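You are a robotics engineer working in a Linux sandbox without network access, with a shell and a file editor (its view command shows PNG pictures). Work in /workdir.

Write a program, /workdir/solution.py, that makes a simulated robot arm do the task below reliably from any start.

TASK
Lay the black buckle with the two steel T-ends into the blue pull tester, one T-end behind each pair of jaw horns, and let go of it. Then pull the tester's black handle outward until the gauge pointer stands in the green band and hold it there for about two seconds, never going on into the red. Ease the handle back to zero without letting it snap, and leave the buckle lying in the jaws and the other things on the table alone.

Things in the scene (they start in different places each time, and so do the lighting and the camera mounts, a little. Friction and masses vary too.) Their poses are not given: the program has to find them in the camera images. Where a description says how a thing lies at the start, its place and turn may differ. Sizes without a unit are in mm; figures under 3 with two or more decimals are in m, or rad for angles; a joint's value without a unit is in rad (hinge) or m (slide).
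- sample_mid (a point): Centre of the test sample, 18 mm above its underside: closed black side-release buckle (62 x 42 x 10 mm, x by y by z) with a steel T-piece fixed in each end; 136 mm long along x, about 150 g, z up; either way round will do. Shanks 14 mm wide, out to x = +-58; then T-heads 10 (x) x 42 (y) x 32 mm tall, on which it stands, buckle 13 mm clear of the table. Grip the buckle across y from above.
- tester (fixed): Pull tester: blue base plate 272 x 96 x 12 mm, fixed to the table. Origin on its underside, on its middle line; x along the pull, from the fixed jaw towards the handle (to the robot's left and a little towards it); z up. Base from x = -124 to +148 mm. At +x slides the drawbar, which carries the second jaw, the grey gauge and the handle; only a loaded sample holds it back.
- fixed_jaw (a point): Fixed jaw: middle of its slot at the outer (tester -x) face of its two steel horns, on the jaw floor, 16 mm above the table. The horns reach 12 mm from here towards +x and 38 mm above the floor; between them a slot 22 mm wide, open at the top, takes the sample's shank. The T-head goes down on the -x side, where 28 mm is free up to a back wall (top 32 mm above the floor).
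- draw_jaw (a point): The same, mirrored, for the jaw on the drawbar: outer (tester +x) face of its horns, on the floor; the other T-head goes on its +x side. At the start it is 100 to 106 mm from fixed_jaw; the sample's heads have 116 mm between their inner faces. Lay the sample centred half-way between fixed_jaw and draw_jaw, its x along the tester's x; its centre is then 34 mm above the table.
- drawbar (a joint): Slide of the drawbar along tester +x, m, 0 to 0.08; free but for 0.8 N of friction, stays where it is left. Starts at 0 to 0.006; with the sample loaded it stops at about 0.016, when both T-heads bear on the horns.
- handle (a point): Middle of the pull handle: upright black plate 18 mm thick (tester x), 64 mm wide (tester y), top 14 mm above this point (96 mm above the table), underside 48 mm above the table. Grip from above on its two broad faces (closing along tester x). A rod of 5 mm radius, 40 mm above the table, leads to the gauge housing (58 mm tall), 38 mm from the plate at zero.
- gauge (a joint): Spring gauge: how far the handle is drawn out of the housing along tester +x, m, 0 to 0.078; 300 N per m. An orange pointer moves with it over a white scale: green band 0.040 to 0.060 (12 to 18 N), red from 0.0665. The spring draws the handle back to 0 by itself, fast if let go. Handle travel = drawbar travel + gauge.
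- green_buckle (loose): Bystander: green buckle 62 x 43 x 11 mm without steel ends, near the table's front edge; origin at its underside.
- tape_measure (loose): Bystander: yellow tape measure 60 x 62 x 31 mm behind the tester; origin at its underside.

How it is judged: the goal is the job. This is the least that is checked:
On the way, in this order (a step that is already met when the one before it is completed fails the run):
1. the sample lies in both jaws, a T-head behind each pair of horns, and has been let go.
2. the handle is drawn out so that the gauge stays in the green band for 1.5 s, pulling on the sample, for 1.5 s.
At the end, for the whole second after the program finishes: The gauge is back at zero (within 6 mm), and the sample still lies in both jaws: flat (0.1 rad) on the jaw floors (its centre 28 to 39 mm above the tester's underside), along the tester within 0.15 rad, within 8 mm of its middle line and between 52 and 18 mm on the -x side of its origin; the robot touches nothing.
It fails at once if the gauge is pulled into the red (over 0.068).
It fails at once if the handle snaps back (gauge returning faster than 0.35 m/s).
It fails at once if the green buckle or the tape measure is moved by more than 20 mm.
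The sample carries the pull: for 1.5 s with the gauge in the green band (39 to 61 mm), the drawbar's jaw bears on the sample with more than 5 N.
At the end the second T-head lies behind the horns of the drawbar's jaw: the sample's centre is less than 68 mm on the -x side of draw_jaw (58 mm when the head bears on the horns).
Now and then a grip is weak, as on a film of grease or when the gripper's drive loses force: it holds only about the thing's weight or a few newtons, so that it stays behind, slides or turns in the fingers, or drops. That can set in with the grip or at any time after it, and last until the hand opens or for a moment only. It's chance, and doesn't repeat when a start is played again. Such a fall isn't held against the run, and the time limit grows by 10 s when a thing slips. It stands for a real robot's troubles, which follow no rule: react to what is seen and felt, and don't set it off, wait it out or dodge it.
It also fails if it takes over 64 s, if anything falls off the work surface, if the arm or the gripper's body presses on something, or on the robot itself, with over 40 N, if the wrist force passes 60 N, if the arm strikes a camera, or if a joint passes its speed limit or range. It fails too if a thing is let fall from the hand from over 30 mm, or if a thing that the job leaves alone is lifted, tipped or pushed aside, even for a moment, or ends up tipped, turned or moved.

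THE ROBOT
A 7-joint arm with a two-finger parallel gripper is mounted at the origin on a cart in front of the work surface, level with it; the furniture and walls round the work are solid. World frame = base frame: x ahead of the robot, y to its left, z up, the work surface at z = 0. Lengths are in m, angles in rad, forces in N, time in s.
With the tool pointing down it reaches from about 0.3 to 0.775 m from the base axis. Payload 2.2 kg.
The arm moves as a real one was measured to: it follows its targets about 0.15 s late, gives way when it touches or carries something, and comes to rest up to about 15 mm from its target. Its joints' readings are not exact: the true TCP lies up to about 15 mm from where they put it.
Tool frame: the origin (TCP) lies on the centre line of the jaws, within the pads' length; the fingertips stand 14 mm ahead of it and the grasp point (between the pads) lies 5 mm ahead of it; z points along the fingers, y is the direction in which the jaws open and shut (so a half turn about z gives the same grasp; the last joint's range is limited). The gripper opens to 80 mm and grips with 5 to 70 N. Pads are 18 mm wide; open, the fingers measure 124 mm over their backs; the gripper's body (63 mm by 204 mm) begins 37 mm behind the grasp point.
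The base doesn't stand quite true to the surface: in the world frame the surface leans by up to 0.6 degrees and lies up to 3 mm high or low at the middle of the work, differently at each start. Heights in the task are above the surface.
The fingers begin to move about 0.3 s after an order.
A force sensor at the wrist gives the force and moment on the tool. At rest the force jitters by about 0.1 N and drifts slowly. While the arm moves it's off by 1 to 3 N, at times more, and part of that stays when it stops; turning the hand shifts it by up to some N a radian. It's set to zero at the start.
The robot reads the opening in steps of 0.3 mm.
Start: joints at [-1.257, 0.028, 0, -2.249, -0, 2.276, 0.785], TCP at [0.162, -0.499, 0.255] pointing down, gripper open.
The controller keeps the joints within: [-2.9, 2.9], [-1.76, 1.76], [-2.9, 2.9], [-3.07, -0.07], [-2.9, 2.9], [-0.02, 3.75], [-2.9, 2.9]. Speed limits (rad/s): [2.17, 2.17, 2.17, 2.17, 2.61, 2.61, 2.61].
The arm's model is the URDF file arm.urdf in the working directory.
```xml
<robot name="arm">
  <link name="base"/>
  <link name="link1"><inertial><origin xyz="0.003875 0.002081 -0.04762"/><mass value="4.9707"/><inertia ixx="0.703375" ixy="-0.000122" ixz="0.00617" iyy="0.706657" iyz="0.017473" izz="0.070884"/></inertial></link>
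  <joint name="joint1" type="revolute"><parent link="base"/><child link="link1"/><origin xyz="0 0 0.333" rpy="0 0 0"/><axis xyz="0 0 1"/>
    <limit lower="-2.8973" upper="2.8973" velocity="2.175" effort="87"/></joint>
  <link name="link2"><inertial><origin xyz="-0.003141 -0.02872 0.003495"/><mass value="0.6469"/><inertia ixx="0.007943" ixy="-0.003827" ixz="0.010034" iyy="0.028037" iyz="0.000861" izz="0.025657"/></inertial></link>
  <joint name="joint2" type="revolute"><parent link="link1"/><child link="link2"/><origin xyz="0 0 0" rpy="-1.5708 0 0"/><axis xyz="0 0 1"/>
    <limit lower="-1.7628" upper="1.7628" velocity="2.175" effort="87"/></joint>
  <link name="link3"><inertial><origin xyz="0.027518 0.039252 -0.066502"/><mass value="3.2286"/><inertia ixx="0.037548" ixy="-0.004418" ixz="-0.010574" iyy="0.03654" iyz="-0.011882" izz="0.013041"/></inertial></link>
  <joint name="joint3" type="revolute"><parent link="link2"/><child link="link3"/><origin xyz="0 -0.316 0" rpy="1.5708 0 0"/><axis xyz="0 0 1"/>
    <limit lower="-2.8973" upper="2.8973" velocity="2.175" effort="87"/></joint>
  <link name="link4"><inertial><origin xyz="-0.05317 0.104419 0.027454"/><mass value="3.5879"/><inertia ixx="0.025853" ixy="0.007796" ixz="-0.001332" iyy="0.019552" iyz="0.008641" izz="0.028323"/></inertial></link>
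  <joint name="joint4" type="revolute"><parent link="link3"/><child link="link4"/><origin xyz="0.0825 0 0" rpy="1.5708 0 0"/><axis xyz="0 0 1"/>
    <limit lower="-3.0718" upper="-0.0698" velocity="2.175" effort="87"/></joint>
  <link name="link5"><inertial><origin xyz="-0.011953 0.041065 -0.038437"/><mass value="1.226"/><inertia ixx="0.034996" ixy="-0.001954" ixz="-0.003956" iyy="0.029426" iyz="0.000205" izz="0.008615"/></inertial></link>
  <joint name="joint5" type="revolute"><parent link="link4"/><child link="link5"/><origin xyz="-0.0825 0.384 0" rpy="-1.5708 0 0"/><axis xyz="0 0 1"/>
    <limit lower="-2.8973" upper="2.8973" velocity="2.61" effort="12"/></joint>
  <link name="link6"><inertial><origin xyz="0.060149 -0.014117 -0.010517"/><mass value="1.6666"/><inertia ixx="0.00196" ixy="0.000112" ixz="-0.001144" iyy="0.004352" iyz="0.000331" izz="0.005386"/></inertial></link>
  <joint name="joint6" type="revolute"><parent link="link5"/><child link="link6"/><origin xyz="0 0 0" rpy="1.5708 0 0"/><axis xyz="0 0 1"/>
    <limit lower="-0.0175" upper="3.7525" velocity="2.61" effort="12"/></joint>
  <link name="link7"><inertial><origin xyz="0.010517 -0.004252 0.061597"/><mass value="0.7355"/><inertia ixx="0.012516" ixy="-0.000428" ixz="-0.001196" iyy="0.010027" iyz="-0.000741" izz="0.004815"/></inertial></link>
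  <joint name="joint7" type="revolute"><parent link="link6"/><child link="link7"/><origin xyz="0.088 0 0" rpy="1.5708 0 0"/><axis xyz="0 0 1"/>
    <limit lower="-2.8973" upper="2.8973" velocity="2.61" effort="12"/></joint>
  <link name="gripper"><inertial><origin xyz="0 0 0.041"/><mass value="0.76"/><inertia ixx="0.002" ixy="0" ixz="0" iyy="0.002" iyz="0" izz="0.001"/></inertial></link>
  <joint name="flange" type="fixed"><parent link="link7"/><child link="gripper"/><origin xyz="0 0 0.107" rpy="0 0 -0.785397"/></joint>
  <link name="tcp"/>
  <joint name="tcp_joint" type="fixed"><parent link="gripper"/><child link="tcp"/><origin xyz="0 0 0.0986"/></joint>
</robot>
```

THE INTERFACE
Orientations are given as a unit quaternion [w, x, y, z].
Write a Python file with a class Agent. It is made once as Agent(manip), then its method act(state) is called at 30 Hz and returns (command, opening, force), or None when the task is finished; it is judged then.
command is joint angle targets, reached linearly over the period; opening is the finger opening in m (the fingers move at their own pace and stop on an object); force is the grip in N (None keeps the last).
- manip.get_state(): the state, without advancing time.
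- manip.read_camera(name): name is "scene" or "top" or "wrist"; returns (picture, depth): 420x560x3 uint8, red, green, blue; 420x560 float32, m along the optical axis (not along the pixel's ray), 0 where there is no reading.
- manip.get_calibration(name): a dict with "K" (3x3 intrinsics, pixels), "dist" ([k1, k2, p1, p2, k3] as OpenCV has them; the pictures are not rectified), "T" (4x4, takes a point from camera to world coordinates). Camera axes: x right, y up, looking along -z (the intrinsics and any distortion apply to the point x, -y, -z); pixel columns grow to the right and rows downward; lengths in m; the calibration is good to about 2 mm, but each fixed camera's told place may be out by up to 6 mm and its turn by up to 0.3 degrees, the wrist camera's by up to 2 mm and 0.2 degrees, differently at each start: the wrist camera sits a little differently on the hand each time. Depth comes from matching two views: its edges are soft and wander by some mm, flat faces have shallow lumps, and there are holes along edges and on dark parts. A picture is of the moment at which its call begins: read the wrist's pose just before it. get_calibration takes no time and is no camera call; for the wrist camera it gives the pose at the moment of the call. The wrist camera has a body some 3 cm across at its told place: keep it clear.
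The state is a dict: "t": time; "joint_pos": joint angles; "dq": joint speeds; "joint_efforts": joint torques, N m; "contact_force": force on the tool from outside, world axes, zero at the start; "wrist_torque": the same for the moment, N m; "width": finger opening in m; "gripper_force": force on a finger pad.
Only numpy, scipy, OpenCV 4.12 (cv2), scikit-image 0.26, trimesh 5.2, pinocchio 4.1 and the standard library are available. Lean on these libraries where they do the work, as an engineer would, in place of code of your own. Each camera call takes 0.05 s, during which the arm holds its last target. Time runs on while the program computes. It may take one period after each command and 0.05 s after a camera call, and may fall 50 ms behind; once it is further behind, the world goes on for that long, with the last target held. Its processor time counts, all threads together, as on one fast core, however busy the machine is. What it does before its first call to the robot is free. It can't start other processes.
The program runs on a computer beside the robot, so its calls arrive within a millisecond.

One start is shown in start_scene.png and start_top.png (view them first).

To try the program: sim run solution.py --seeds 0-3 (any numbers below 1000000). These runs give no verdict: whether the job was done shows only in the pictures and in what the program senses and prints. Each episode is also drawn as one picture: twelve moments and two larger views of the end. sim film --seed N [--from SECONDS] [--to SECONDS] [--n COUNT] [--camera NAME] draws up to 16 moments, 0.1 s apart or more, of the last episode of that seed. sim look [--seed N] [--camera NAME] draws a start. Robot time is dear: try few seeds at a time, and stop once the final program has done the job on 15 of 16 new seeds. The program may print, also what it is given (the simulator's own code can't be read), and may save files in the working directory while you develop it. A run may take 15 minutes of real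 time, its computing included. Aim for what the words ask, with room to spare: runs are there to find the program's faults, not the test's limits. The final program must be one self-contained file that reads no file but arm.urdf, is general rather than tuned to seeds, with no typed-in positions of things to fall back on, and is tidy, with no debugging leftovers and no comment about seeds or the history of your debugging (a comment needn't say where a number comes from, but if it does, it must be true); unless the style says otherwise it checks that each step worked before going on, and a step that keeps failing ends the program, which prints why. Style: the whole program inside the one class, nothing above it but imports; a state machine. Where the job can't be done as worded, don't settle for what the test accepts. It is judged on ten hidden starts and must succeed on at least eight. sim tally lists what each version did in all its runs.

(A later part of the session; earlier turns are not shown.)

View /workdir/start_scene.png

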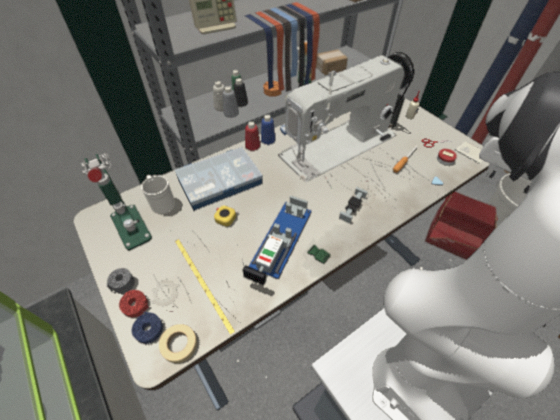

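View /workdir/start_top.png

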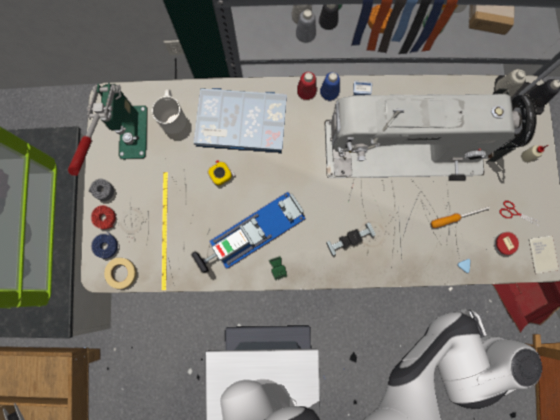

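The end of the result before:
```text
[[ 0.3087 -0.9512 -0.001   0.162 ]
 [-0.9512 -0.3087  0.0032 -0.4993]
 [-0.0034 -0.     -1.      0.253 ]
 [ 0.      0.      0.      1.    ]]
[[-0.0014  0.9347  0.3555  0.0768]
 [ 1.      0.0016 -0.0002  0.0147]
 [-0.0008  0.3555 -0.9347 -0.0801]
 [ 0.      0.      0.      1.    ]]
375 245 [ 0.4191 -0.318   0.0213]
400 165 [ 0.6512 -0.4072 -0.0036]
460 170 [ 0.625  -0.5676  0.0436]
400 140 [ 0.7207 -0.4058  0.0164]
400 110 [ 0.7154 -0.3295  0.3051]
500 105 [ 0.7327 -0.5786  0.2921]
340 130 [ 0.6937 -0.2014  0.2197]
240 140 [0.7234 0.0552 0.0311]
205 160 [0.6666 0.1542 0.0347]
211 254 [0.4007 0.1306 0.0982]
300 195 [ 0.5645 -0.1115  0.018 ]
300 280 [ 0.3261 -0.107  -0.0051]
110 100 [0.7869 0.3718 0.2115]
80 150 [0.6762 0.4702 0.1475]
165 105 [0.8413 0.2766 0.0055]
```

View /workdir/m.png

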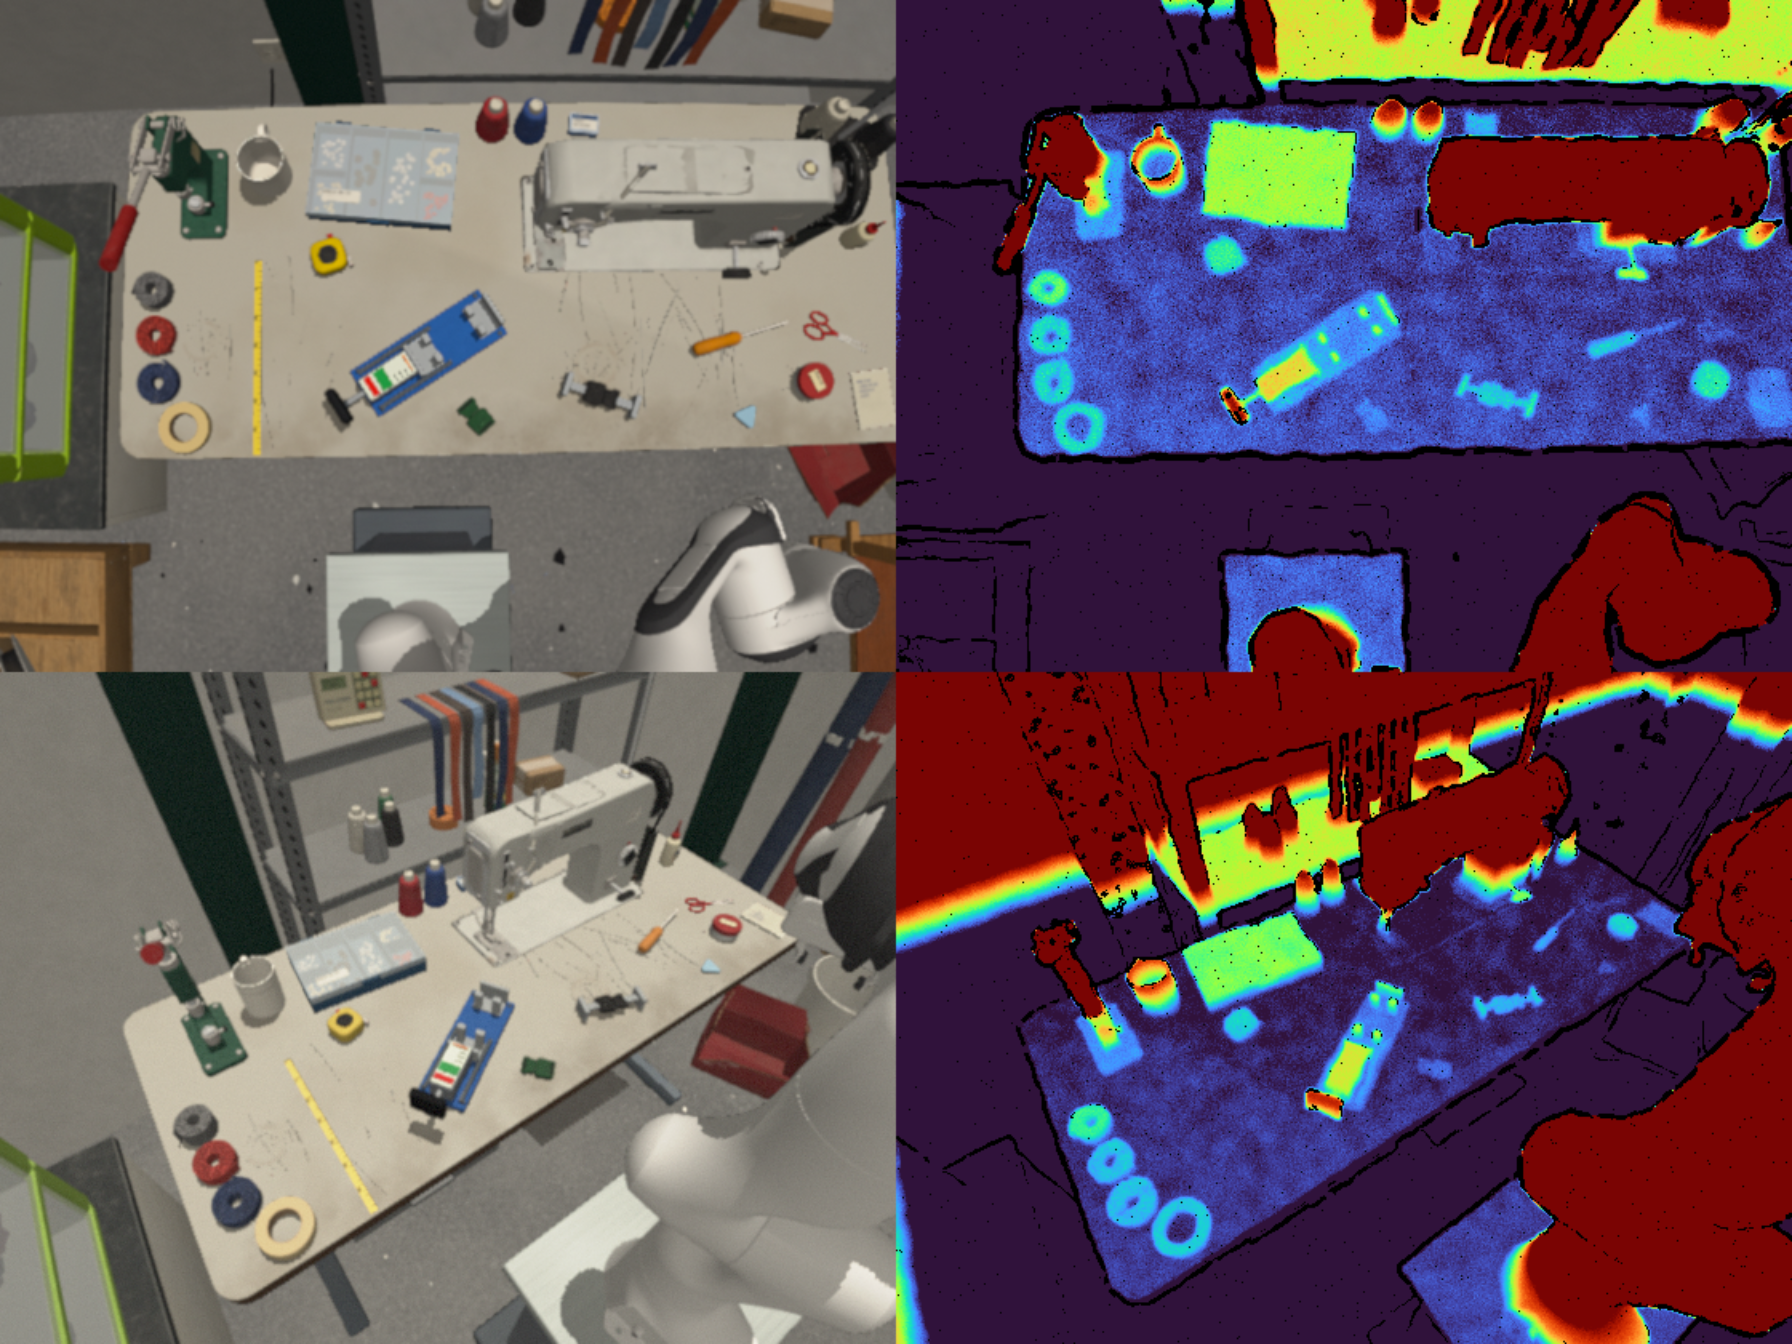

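```bash
cd /workdir; cat > probe1.py <<'E'
import numpy as np, pickle, cv2, pinocchio as pin
class Agent:
    def __init__(s, m):
        s.m=m; s.M=pin.buildModelFromUrdf('arm.urdf'); s.D=s.M.createData(); s.F=s.M.getFrameId('tcp')
        s.g=s.run(); s.log=[]; s.shots=[]; s.open=.08; s.bias=np.zeros(7); s.gain=0
    def fk(s,q):
        pin.framesForwardKinematics(s.M,s.D,q); return s.D.oMf[s.F].homogeneous.copy()
    def ik(s,p,yaw,q):
        R=np.array([[np.cos(yaw),np.sin(yaw),0],[np.sin(yaw),-np.cos(yaw),0],[0,0,-1]]); q=q.copy()
        for i in range(4):
            T=s.fk(q); e=np.r_[p-T[:3,3],pin.log3(R@T[:3,:3].T)]
            J=pin.computeFrameJacobian(s.M,s.D,q,s.F,pin.LOCAL_WORLD_ALIGNED); c=[0,1,3,4,5,6]
            q[c]+=np.linalg.solve(J[:,c],e)
        return q
    def move(s,p,yaw,T):
        p0,y0=s.p.copy(),s.yaw; n=int(T*30)
        for i in range(1,n+1):
            u=i/n; u=u**3*(10-15*u+6*u*u); s.p=p0+(np.array(p)-p0)*u; s.yaw=y0+(yaw-y0)*u
            s.q=s.ik(s.p,s.yaw,s.q); yield
    def wait(s,T,gain=0):
        for i in range(int(T*30)):
            s.bias+=gain*(s.q-s.st['joint_pos']); yield
    def shot(s,n):
        st=s.m.get_state(); c=s.m.get_calibration(n); s.shots.append((n,st,c)+tuple(s.m.read_camera(n)))
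    def run(s):
        s.q=s.st['joint_pos'].copy(); s.q[2]=0; T=s.fk(s.q); s.p=T[:3,3]; s.yaw=np.arctan2(T[1,0],T[0,0])
        s.shot('top')
        smp=np.array([.419,-.318]); ys=np.radians(-104)
        yield from s.move([*smp,.14],ys,2); yield from s.wait(1); s.shot('wrist'); yield from s.wait(1.5,.1); s.shot('wrist')
        yield from s.move([*smp,.08],ys,1); yield from s.wait(.5);yield from s.wait(1,.1); s.shot('wrist')
        yield from s.move([*smp,.14],ys,1)
        yt=np.radians(125); ax=np.array([np.cos(yt),np.sin(yt)]); c=np.array([.523,-.055])
        yield from s.move([*c,.18],yt-np.pi,2); yield from s.wait(.5); yield from s.wait(1,.1); s.shot('wrist')
        yield from s.move([*c,.11],yt-np.pi,1); yield from s.wait(.5); yield from s.wait(1,.1); s.shot('wrist')
        yield from s.move([*c,.18],yt-np.pi/2,2); yield from s.wait(.5); yield from s.wait(1,.1); s.shot('wrist')
        h=np.array([.40,.128])
        yield from s.move([*(h-.06*ax),.18],yt-np.pi/2,2); yield from s.wait(.5); yield from s.wait(1,.1); s.shot('wrist')
        yield from s.move([*h,.14],yt-np.pi/2,1); yield from s.wait(.5); yield from s.wait(1,.1); s.shot('wrist');s.shot('scene');s.shot('top')
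        yield from s.move([*(h+.065*ax),.14],yt-np.pi/2,2); yield from s.wait(.5); yield from s.wait(1,.1); s.shot('wrist');s.shot('scene');s.shot('top')
    def act(s, st):
        s.st=st
        try: next(s.g)
        except StopIteration:
            pickle.dump((s.log,s.shots),open('p1.pkl','wb')); return None
        s.log.append((st,s.q.copy(),s.bias.copy()))
        return s.q+s.bias,s.open,None
E
sim run probe1.py --seeds 1
python3 -c "
from lib import *
log,sh=pickle.load(open('p1.pkl','rb'))
w=[s for s in sh if s[0]=='wrist']
for n,st,c,im,d in w: print((np.linalg.inv(fk(st['joint_pos']))@c['T'])[:3].ravel())
t=[np.hstack([im[...,::-1],hviz(cloud(c,d)[...,2],d>0)]) for n,st,c,im,d in w]
cv2.imwrite('m.png',np.vstack([np.hstack(t[i:i+2]) for i in range(0,8,2)]))
t=[im[...,::-1] for n,st,c,im,d in sh[1:] if n!='wrist']
cv2.imwrite('m2.png',cv2.resize(np.vstack([np.hstack(t[i:i+2]) for i in range(0,4,2)]),None,fx=1.5,fy=1.5))
for st,q,b in log[::5]: print('%.2f'%st['t'],((fk(st['joint_pos'])-fk(q))[:3,3]*1e3).round(1),((st['joint_pos']-q)*1e3).round(1),st['contact_force'].round(1))
"
```

View /workdir/m.png

View /workdir/m2.png

```text
seed 1: ran (29.0 s)
  peaks (forces smoothed over 0.04 s; joint_speed as a share of its limit): {'wrist_N': 1.02, 'joint_speed': 0.55}
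seed 1 drawn, picture: /workdir/pics/film_2_1.png
1 run
[-0.0014  0.9347  0.3555  0.0768  1.      0.0016 -0.0002  0.0147 -0.0008  0.3555 -0.9347 -0.0801]
[-0.0014  0.9347  0.3555  0.0768  1.      0.0016 -0.0002  0.0147 -0.0008  0.3555 -0.9347 -0.0801]
[-0.0014  0.9347  0.3555  0.0768  1.      0.0016 -0.0002  0.0147 -0.0008  0.3555 -0.9347 -0.0801]
[-0.0014  0.9347  0.3555  0.0768  1.      0.0016 -0.0002  0.0147 -0.0008  0.3555 -0.9347 -0.0801]
[-0.0014  0.9347  0.3555  0.0768  1.      0.0016 -0.0003  0.0147 -0.0008  0.3555 -0.9347 -0.0801]
[-0.0014  0.9347  0.3555  0.0768  1.      0.0016 -0.0002  0.0147 -0.0008  0.3555 -0.9347 -0.0801]
[-0.0014  0.9347  0.3555  0.0768  1.      0.0016 -0.0002  0.0147 -0.0008  0.3555 -0.9347 -0.0801]
[-0.0014  0.9347  0.3555  0.0768  1.      0.0016 -0.0003  0.0147 -0.0008  0.3555 -0.9347 -0.0801]
[-0.0014  0.9347  0.3555  0.0768  1.      0.0016 -0.0003  0.0147 -0.0008  0.3555 -0.9347 -0.0801]
0.00 [0. 0. 0.] [-0.   1.5  0.1  2.7  0.  -4.6 -0.1] [0. 0. 0.]
0.22 [-2.2 -1.5  0.8] [-4.9  2.6  0.1  6.4  0.  -7.6 -9.7] [ 0.1 -0.  -0. ]
0.38 [-11.6  -7.9   3.7] [-25.9   7.3   0.1  21.7   0.  -20.6 -52.1] [-0.6 -0.4  0. ]
0.55 [-24.1 -15.9   8.4] [ -54.9   10.7    0.5   42.2    0.   -46.6 -120.9] [-0.6  0.6  0.9]
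0.72 [-32.6 -22.4  12.9] [ -80.3    7.8    4.3   54.6    0.   -70.  -175.7] [-0.1 -0.6 -1.2]
0.88 [-38.8 -26.8  16.1] [-101.2   -5.2    8.5   49.5   -0.   -79.9 -218. ] [-1.1 -0.6  0.2]
1.05 [-42.  -28.1  18. ] [-112.7  -25.4   11.7   30.5   -0.   -80.6 -241.3] [-1.9 -0.5  1.5]
1.22 [-41.3 -26.   18.2] [-110.3  -44.3   13.6    5.7    0.   -73.  -239.3] [-0.4  0.2 -0.4]
1.38 [-36.7 -20.9  16.2] [ -95.5  -53.8   14.3  -15.7    0.   -58.8 -213. ] [1.4 0.7 0.8]
1.55 [-30.5 -12.3  11.3] [ -72.6  -54.1   14.3  -35.5    0.   -36.  -168.5] [-0.3  1.2 -0.2]
1.72 [-21.   -4.8   7.1] [ -47.8  -42.1   14.3  -34.3    0.   -23.2 -115.1] [-0.6 -0.  -0.6]
1.88 [-11.1   0.8   2.4] [-26.9 -22.   14.3 -20.6   0.  -17.6 -65.2] [-0.3  0.9  0.8]
2.05 [-5.1  3.5 -1.1] [-15.8  -6.7  14.3  -8.9  -0.  -15.3 -33.6] [-0.1  0.2 -0.1]
2.22 [-4.5  2.6 -1.4] [-15.2  -3.7  13.2  -5.7   0.  -15.4 -26.7] [-0.2 -0.2 -0.4]
2.38 [-4.7  2.2 -1.4] [-15.2  -3.7  12.4  -5.4   0.  -15.4 -26. ] [-0.3  0.1 -0.1]
2.55 [-4.7  2.2 -1.4] [-15.2  -3.7  12.4  -5.4   0.  -15.3 -25.7] [-0.4  0.1 -0.1]
2.72 [-4.7  2.2 -1.4] [-15.2  -3.7  12.4  -5.4   0.  -15.4 -25.7] [-0.4  0.1 -0.1]
2.88 [-4.7  2.2 -1.4] [-15.2  -3.7  12.4  -5.4   0.  -15.3 -25.6] [-0.6  0.1 -0.1]
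3.05 [-4.7  2.2 -1.4] [-15.2  -3.7  12.4  -5.4   0.  -15.3 -25.7] [-0.5  0.1 -0.1]
3.27 [-4.5  2.1 -1.2] [-15.1  -3.7  12.3  -5.1   0.  -14.8 -23.9] [-0.5  0.2 -0.4]
3.43 [-2.6  1.2 -0.1] [-10.9  -3.7   9.3  -3.3   0.   -9.4 -14.2] [-0.2 -0.1  0.2]
3.60 [-0.8  0.8  0.7] [-3.9 -3.4  3.8 -2.   0.  -4.1 -4.2] [-0.2  0.  -0.5]
3.77 [-0.1  0.4  0.5] [ 0.5 -1.8 -0.1 -1.2 -0.  -0.4  1.1] [-0.4  0.3 -0.4]
3.93 [ 0.  -0.1 -0.1] [ 1.5  0.1 -1.5 -0.3 -0.   1.1  2.3] [-0.7  0.1 -0.3]
4.10 [ 0.1 -0.3 -0.2] [ 1.5  0.9 -1.6  0.4  0.   1.2  2.3] [-0.5  0.1 -0.2]
4.27 [ 0.2 -0.3 -0.2] [ 1.5  0.9 -1.6  0.5  0.   1.2  2.3] [-0.5  0.1 -0.1]
4.43 [ 0.2 -0.3 -0.2] [ 1.5  0.9 -1.6  0.5  0.   1.2  2.3] [-0.5  0.1 -0.1]
4.60 [ 0.2 -0.3 -0.2] [ 1.5  0.9 -1.6  0.5  0.   1.1  2.3] [-0.4  0.1 -0.2]
4.82 [ 0.2 -0.3  3.3] [ 1.5 -6.8 -1.6  0.8  0.  -6.8  2.3] [-0.5  0.2 -0.2]
4.98 [-0.1 -0.1 13.9] [  1.5 -31.3  -1.6   1.1   0.  -33.3   2.3] [-0.7 -0.5  0.9]
5.15 [-0.3  0.1 22.3] [  1.5 -51.8  -1.6  -0.7   0.  -54.    2.3] [-0.2 -0.5  1. ]
5.32 [-0.9  0.5 19.7] [  1.5 -48.7  -1.6  -4.6   0.  -48.8   2.3] [-1.  -0.3  0.5]
5.48 [-1.7  1.1  9. ] [  1.5 -25.5  -1.6  -7.1   0.  -23.1   2.3] [-0.5  0.2 -0.3]
5.65 [-1.   0.6 -0.3] [ 1.5 -1.  -1.6 -1.9  0.  -2.4  2.3] [-0.1  0.  -1. ]
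5.82 [ 0.2 -0.4 -1.4] [ 1.5  4.6 -1.6  3.   0.   0.2  2.3] [-0.5 -0.1 -0.1]
5.98 [ 0.7 -0.7 -1. ] [ 1.5  4.6 -1.6  4.2  0.   0.2  2.3] [-0.7 -0.  -0.1]
6.15 [ 0.7 -0.7 -1. ] [ 1.5  4.6 -1.6  4.2  0.   0.2  2.3] [-0.6  0.  -0.1]
6.32 [ 0.7 -0.7 -1. ] [ 1.5  4.6 -1.6  4.2  0.   0.2  2.3] [-0.6 -0.  -0.1]
6.48 [ 0.7 -0.7 -1. ] [ 1.5  4.6 -1.6  4.2 -0.   0.2  2.3] [-0.6  0.  -0. ]
6.65 [ 0.7 -0.7 -1. ] [ 1.5  4.6 -1.6  4.2  0.   0.2  2.3] [-0.6  0.1 -0. ]
6.82 [ 0.7 -0.7 -1. ] [ 1.5  4.6 -1.6  4.2  0.   0.2  2.3] [-0.6  0.  -0.1]
6.98 [ 0.7 -0.7 -1. ] [ 1.5  4.6 -1.6  4.2  0.   0.2  2.3] [-0.6  0.  -0.1]
7.15 [ 0.7 -0.7 -1.1] [ 1.5  4.7 -1.6  4.2  0.   0.2  2.3] [-0.6  0.   0. ]
7.37 [ 0.7 -0.7 -4.5] [ 1.5 13.3 -1.6  5.5  0.   7.5  2.3] [-0.6  0.   0. ]
7.53 [  1.1  -1.  -15.8] [ 1.5 41.5 -1.6  9.2 -0.  33.8  2.3] [-0.8 -0.1 -0.6]
7.70 [  4.5  -3.6 -24.7] [ 1.5 67.4 -1.6 12.5  0.  73.7  2.3] [-0.8 -0.6 -0.3]
7.87 [  7.8  -6.  -23.4] [ 1.7 68.2 -1.6 13.2 -0.  88.1  2.3] [-1.   0.1 -0.6]
8.03 [  8.4  -6.3 -12.5] [ 1.8 43.3 -1.6 12.6  0.  64.3  2.3] [-1.   0.7  0.2]
8.20 [ 7.2 -5.4 -2.3] [ 1.8 17.3 -1.6  8.5 -0.  40.7  2.3] [-0.3  0.6  0. ]
8.37 [ 5.  -6.6 -1.7] [-2.5 14.1 -1.6  6.3  0.  37.5  5.2] [-0.7 -0.2  0.2]
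8.53 [  1.4 -14.5  -3.9] [-18.9  23.6  -1.6  13.9   0.   37.6  17.6] [-1.  -0.4 -0.1]
8.70 [ -1.5 -26.1  -7.2] [-40.9  40.1  -1.6  27.9   0.   38.8  42.4] [-0.5 -0.9 -0.8]
8.87 [ -3.6 -36.   -9.9] [-61.3  51.7  -1.1  35.3   0.   42.9  75.1] [-1.1 -1.7 -0.5]
9.03 [ -5.3 -42.3 -10.9] [-78.3  52.1   0.9  30.9   0.   48.1  96.1] [-0.6 -1.3 -1. ]
9.20 [ -6.4 -44.2 -10.8] [-87.7  43.    3.3  16.9  -0.   53.7 107.9] [ 0.7 -0.1  1.2]
9.37 [ -6.4 -41.3  -9.8] [-85.6  29.    5.   -0.7   0.   58.9 112.5] [-0.5 -1.2  0. ]
9.53 [ -6.3 -33.8  -8.8] [-72.7  13.6   5.8 -20.2   0.   65.9 109.2] [-0.7  0.6 -0.3]
9.70 [ -6.1 -23.4  -7.4] [-52.5  -0.4   5.8 -36.3   0.   71.8  97.7] [0.8 0.1 0.7]
9.87 [ -3.  -12.5  -4.4] [-30.4  -6.1   5.8 -35.    0.   66.8  79.4] [1.1 0.6 0.7]
10.03 [-0.1 -2.8 -1.5] [-11.4  -8.6   5.8 -28.7   0.   58.5  58.7] [ 0.6  0.3 -0. ]
10.20 [1.6 2.5 0. ] [ -1.1  -8.9   5.8 -24.1   0.   53.3  42.3] [0.5 0.6 0.5]
10.37 [1.6 2.5 0.1] [ -0.4  -8.8   5.3 -23.5  -0.   52.2  34.5] [ 0.2 -0.   0. ]
10.53 [1.6 2.4 0.1] [ -0.4  -8.9   5.  -23.5   0.   52.1  32.6] [ 0.3  0.1 -0.1]
10.70 [1.6 2.4 0.1] [ -0.4  -8.9   5.  -23.5   0.   52.1  32.3] [0.3 0.1 0.1]
10.87 [1.1 2.3 0.1] [ -0.4  -8.9   4.8 -22.8   0.   48.3  30. ] [-0.2  0.4 -0. ]
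11.03 [-0.1  1.2  0.8] [ -0.4  -8.9   2.6 -15.8  -0.   26.9  17.5] [0.  0.1 0.3]
11.20 [-0.7  0.1  1.7] [-0.4 -7.5  0.5 -7.3  0.   6.9  5.3] [0.2 0.2 0.2]
11.37 [-0.5 -0.1  0.9] [-0.4 -3.   0.2 -1.3  0.  -1.8 -1.1] [0.5 0.4 0.2]
11.53 [-0.  -0.1 -0.4] [-0.4  1.6  0.2  1.9  0.  -3.  -3. ] [ 0.4 -0.1 -0. ]
11.70 [ 0.3 -0.2 -0.7] [-0.4  3.   0.2  3.   0.  -3.1 -3. ] [ 0.1  0.1 -0.2]
11.92 [ 0.4 -0.2  3.5] [ -0.4  -5.    0.2   5.   -0.  -12.8  -3. ] [ 0.1  0.2 -0.1]
12.08 [-0.1 -0.1 16. ] [ -0.4 -31.    0.2   9.7   0.  -46.8  -3. ] [ 0.7  0.3 -0.1]
12.25 [-3.5  0.2 25.8] [ -0.4 -54.8   0.2  13.8   0.  -95.9  -3. ] [-0.2  0.8  0.7]
12.42 [-4.7  0.3 24.2] [  -0.4  -53.5    0.1   14.3    0.  -107.6   -3. ] [-0.2 -0.2  1.4]
12.58 [-4.7  0.2 11.3] [ -0.4 -25.6  -0.1  13.4  -0.  -81.2  -3. ] [ 0.7  0.7 -0.4]
12.75 [-4.3  0.1 -0.5] [ -0.4   2.2  -0.2  14.9   0.  -53.9  -3. ] [-0.3 -0.3 -0.1]
12.92 [-2.6 -0.1 -1.5] [ -0.4   7.4  -0.2  19.    0.  -50.4  -3. ] [0.7 0.3 0.3]
13.08 [-1.8 -0.2 -0.9] [ -0.4   7.4  -0.2  20.6   0.  -50.4  -3. ] [0.1 0.2 0. ]
13.25 [-1.8 -0.2 -0.9] [ -0.4   7.4  -0.2  20.6   0.  -50.4  -3. ] [0.2 0.2 0.1]
13.42 [-1.5 -0.2 -0.8] [ -0.4   7.4  -0.3  20.6   0.  -49.   -3. ] [-0.  -0.  -0.2]
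13.58 [ 1.1 -0.5  0.3] [ -0.4   7.4  -0.2  20.6   0.  -36.   -3. ] [-0.4  0.  -0.1]
13.75 [ 2.7 -0.6  0.4] [ -0.4   7.4  -0.2  17.2   0.  -20.1  -3. ] [0.5 0.2 0.1]
13.92 [ 1.9 -0.6 -1.1] [-0.4  7.4 -0.2  9.   0.  -4.5 -3. ] [-0.   0.3 -0.1]
14.08 [ 1.2 -0.4 -2. ] [-0.2  7.3 -0.2  4.3  0.   3.7 -3. ] [0.3 0.3 0.1]
14.25 [ 1.2 -0.2 -2.1] [ 0.   7.4 -0.2  3.7  0.   5.1 -2.9] [0.2 0.3 0.2]
14.47 [ 1.2 -0.2 -2.7] [ 0.1  8.8 -0.2  3.8  0.   6.4 10.4] [ 0.2  0.4 -0. ]
14.63 [ 1.3 -0.  -5.2] [ 0.5 14.6 -0.2  4.1  0.  12.2 65.5] [ 0.3  0.5 -0.1]
14.80 [ 2.1  0.1 -8.7] [  0.8  23.6  -0.2   4.6   0.   24.2 141.8] [ 0.6  0.  -0.3]
14.97 [  4.   -0.1 -11.8] [  0.8  32.7  -0.2   4.6   0.   42.2 219.5] [ 0.  -0.2  0.3]
15.13 [  5.9  -0.3 -14.4] [  0.8  39.3  -0.2   1.3   0.   64.9 282.6] [ 0.  -0.1 -0.4]
15.30 [  7.3  -0.5 -15.8] [  0.8  41.9  -0.2  -3.5   0.   83.7 318.9] [-0.1  1.4 -1.1]
15.47 [  7.5  -0.5 -15.2] [  0.8  39.4  -0.3  -5.9   0.   86.  322.1] [-0.3  0.4 -0.3]
15.63 [  7.2  -0.5 -13.2] [  0.8  33.1  -0.3  -8.5  -0.   83.1 291.3] [-0.3  0.6 -0.3]
15.80 [  6.7  -0.4 -10.5] [  0.8  25.3  -0.3 -10.9   0.   78.1 232.1] [ 0.4  1.1 -1.1]
15.97 [ 6.1 -0.4 -7.5] [  0.8  17.2  -0.3 -12.6   0.   71.7 155.8] [0.  0.6 0.8]
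16.13 [ 5.6 -0.3 -4.7] [  0.8  10.4  -0.3 -13.3   0.   65.3  79.8] [-0.8  0.9 -0.6]
16.30 [ 5.4 -0.3 -3.2] [  0.8   6.7  -0.3 -13.4  -0.   61.2  27.5] [ 0.1  1.7 -0.1]
16.47 [ 5.3 -0.2 -3.1] [  1.    6.4  -0.3 -13.4   0.   60.5  11. ] [ 0.   1.2 -0.4]
16.63 [ 5.3 -0.1 -3.1] [  1.2   6.4  -0.3 -13.4   0.   60.4   7.9] [ 0.1  1.3 -0.2]
16.80 [ 5.3 -0.1 -3.1] [  1.2   6.4  -0.3 -13.4   0.   60.4   7.3] [-0.1  1.3 -0.1]
16.97 [ 4.6 -0.  -3.3] [  1.2   6.1  -0.3 -13.4   0.   56.7   6.6] [-0.1  0.9  0.6]
17.13 [ 1.2  0.3 -2.8] [  1.2   1.5  -0.3 -13.4   0.   36.3   4.1] [-0.1  1.7 -0.2]
17.30 [-1.7  0.6 -0.5] [  1.2  -6.1  -0.3 -13.    0.   15.6   1.7] [ 0.2  1.  -0.2]
17.47 [-2.2  0.7  1.2] [ 1.2 -8.8 -0.3 -9.2 -0.   2.5  0.3] [ 0.4  1.3 -0.2]
17.63 [-2.   0.7  1.9] [ 1.2 -8.8 -0.3 -6.3  0.  -2.7 -0.2] [ 0.   1.3 -0.2]
17.80 [-1.8  0.5  2.1] [ 1.2 -8.8 -0.6 -5.6  0.  -3.3 -0.2] [-0.   1.5 -0.2]
18.02 [-1.1 -0.8  2.1] [-0.8 -6.6 -0.9 -2.5  0.  -4.3 -2.3] [ 0.   1.5 -0.1]
18.18 [ 2.2 -5.8  2.1] [ -9.6   2.7  -0.9  10.8   0.   -8.5 -11.1] [0.1 1.3 0. ]
18.35 [  8.5 -12.6   1.8] [-21.9  21.4  -0.9  37.2  -0.  -19.5 -29.6] [0.4 1.1 0.3]
18.52 [ 15.9 -18.3  -0.8] [-32.8  47.7  -0.9  67.4  -0.  -31.1 -58.2] [0.2 1.2 0.7]
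18.68 [ 19.8 -22.3  -3.4] [-42.3  65.7  -0.9  86.    0.  -43.  -80.4] [0.4 0.  0.2]
18.85 [ 20.8 -23.3  -2.8] [-47.3  67.9  -0.9  91.2   0.  -54.4 -88.7] [0.7 2.1 0.5]
19.02 [ 19.  -22.1  -1.8] [-48.   62.2  -0.9  87.    0.  -63.8 -90.4] [-0.2  1.3  0.2]
19.18 [ 15.6 -19.1  -1.2] [-43.7  53.6  -0.9  78.1   0.  -70.8 -86.3] [-1.1  0.8 -0.4]
19.35 [ 11.4 -14.5  -0.7] [-34.3  43.2  -0.9  66.8   0.  -74.3 -76.7] [-0.2  1.4 -0.4]
19.52 [ 7.1 -9.2 -0.3] [-21.9  32.4  -0.9  53.8   0.  -71.7 -63.7] [-0.2  1.9 -0. ]
19.68 [ 3.2 -4.4  0. ] [-10.   23.   -0.9  42.5   0.  -68.4 -50.9] [-0.9  1.   0.1]
19.85 [ 0.8 -1.7  0.3] [ -3.3  17.   -0.9  35.7   0.  -66.2 -43.1] [-0.   1.2 -0.2]
20.02 [ 0.5 -1.6  0.4] [ -2.8  15.8  -0.9  34.4   0.  -65.4 -42.1] [ 0.2  1.  -0.2]
20.18 [ 0.5 -1.6  0.4] [ -2.8  15.8  -0.9  34.4   0.  -65.3 -42. ] [ 0.1  1.1 -0.2]
20.35 [ 0.5 -1.6  0.4] [ -2.9  15.8  -0.9  34.4  -0.  -65.3 -42. ] [ 0.2  1.1 -0.2]
20.52 [ 0.9 -1.5  0.3] [ -2.9  15.7  -0.9  33.    0.  -60.4 -39. ] [0.2 1.3 0.3]
20.68 [ 1.2 -1.2 -0.7] [ -2.2  12.8  -0.9  20.8   0.  -33.5 -23.7] [-0.1  0.9  0.4]
20.85 [ 0.3 -0.4 -1. ] [-0.1  5.6 -0.9  6.   0.  -8.8 -7.6] [-0.1  1.  -0.2]
21.02 [-0.5 -0.   0.1] [ 1.  -2.2 -0.9 -2.9  0.   2.7  1.6] [0.2 1.3 0.2]
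21.18 [-0.7 -0.1  1. ] [ 1.  -5.9 -0.9 -5.5  0.   4.7  4.1] [ 0.1  1.1 -0.3]
21.35 [-0.7 -0.1  1. ] [ 1.  -6.  -0.9 -5.5 -0.   4.7  4.1] [ 0.2  1.2 -0.1]
21.57 [ 1.3 -2.9  3.3] [-6.1 -7.9 -0.9  0.2  0.  -2.9 -3. ] [ 0.2  1.  -0.1]
21.73 [  6.6 -11.2  10.3] [-27.2 -15.7  -0.9  15.9   0.  -28.5 -25.9] [0.6 0.2 1.2]
21.90 [  9.3 -16.9  16.4] [-42.2 -30.4  -0.9  21.1   0.  -49.4 -42.4] [-0.8 -0.1  0.6]
22.07 [  6.7 -15.1  16.7] [-37.5 -41.   -0.9  10.2   0.  -48.4 -39.4] [ 1.4  0.9 -0. ]
22.23 [ 1.3 -7.8 10.9] [-17.8 -35.1  -0.9  -4.    0.  -27.3 -20.2] [ 0.6  1.7 -0.1]
22.40 [-2.9 -1.   4.7] [  0.7 -22.5  -0.9 -12.4   0.   -5.4  -0.9] [-0.3  1.9 -0.3]
22.57 [-3.1 -0.   3.6] [  3.1 -19.2  -0.9 -12.9   0.   -0.1   2.5] [0.2 1.4 0.3]
22.73 [-3.  -0.   3.7] [  3.1 -19.2  -1.  -12.9   0.    0.4   2.6] [-0.   1.2  0.2]
22.90 [-2.9 -0.   3.7] [  3.1 -19.2  -1.  -12.9   0.    0.4   2.6] [0.1 1.3 0.2]
23.07 [-2.9 -0.   3.7] [  3.1 -19.2  -1.  -12.9   0.    0.4   2.6] [0.1 1.5 0.2]
23.23 [-3.1 -0.   3.1] [  3.1 -17.7  -1.  -12.9   0.    1.2   2.6] [0.3 1.2 0.4]
23.40 [-3.2 -0.1  1.2] [  3.1 -12.3  -1.1 -12.9   0.    5.4   2.7] [-0.   1.1  0.2]
23.57 [-2.6 -0.2 -0.2] [  3.1  -6.2  -1.7 -10.4   0.    7.7   2.6] [-0.3  1.4 -0. ]
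23.73 [-0.6  0.3 -0.4] [ 3.1 -1.  -2.1 -4.4  0.   7.7  2.6] [-0.2  1.2 -0.1]
23.90 [ 0.7  0.6 -0.5] [ 3.1  2.3 -2.2 -0.7  0.   7.7  2.6] [0.  1.2 0.2]
24.22 [ 1.2  0.2 -0.6] [ 1.8  3.5 -2.2  0.6  0.   7.6  1.4] [ 0.   1.4 -0. ]
24.38 [ 2.6 -1.8 -0.6] [-3.7  5.2 -2.2  2.9  0.   7.  -4.1] [ 0.   1.3 -0.1]
24.55 [ 5.4 -5.7 -0.6] [-14.9   8.6  -2.1   7.4   0.    5.9 -15.5] [ 0.1  1.1 -0.1]
24.72 [ 8.6 -8.7 -0.6] [-24.2  13.4  -2.2  13.7   0.    4.4 -26.8] [ 0.2  1.2 -0.1]
24.88 [11.3 -8.9 -0.6] [-27.3  19.   -2.2  21.    0.    2.6 -31.1] [0.4 1.1 0. ]
25.05 [12.7 -9.  -1.6] [-29.2  24.7  -2.2  25.6   0.    0.9 -33.5] [-0.   1.2  0.2]
25.22 [12.8 -8.5 -2.9] [-28.9  29.7  -2.2  28.2   0.   -0.6 -33.4] [0.4 1.3 0.2]
25.38 [12.4 -6.9 -3.9] [-25.6  33.5  -2.2  30.1   0.   -1.8 -30.1] [-0.4  1.7 -0.2]
25.55 [11.4 -4.8 -4.8] [-20.1  36.2  -2.2  31.   -0.   -2.6 -24.6] [ 0.3  0.8 -0.7]
25.72 [10.  -2.4 -5.3] [-13.7  37.5  -2.2  31.1   0.   -3.  -17.9] [ 0.3  0.8 -0.4]
25.88 [ 8.6 -0.3 -5.3] [ -7.8  36.7  -2.2  30.1   0.   -3.2 -11.6] [ 0.2  1.5 -0.3]
26.05 [ 7.7  0.8 -5.1] [-4.5 35.3 -2.2 29.  -0.  -3.2 -7.9] [0.5 1.1 0.1]
26.22 [ 7.6  0.8 -5. ] [-4.3 34.9 -2.2 28.7 -0.  -3.2 -7.4] [ 0.2  1.  -0.1]
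26.38 [ 7.6  0.8 -5. ] [-4.3 34.9 -2.2 28.7  0.  -3.2 -7.3] [ 0.2  1.1 -0. ]
26.55 [ 7.6  0.8 -5. ] [-4.3 34.9 -2.2 28.7  0.  -3.2 -7.3] [ 0.2  1.  -0.1]
26.72 [ 7.3  0.7 -5. ] [-4.2 34.1 -2.2 27.8  0.  -3.2 -7. ] [ 0.1  1.1 -0.1]
26.88 [ 4.6  0.4 -3.8] [-1.9 24.  -2.2 18.8  0.  -3.2 -4.3] [0.1 1.5 0. ]
27.05 [ 1.1  0.1 -1. ] [ 1.2  6.6 -2.2  5.7  0.  -3.2 -1. ] [-0.1  1.8  0.3]
27.22 [-1.  -0.6  1.3] [ 2.  -6.8 -2.2 -3.6  0.  -3.2  0.1] [0.2 1.2 0.1]
27.38 [-1.6 -0.8  1.8] [  2.  -10.2  -2.2  -6.1   0.   -3.2   0.2] [ 0.2  1.4 -0.2]
```

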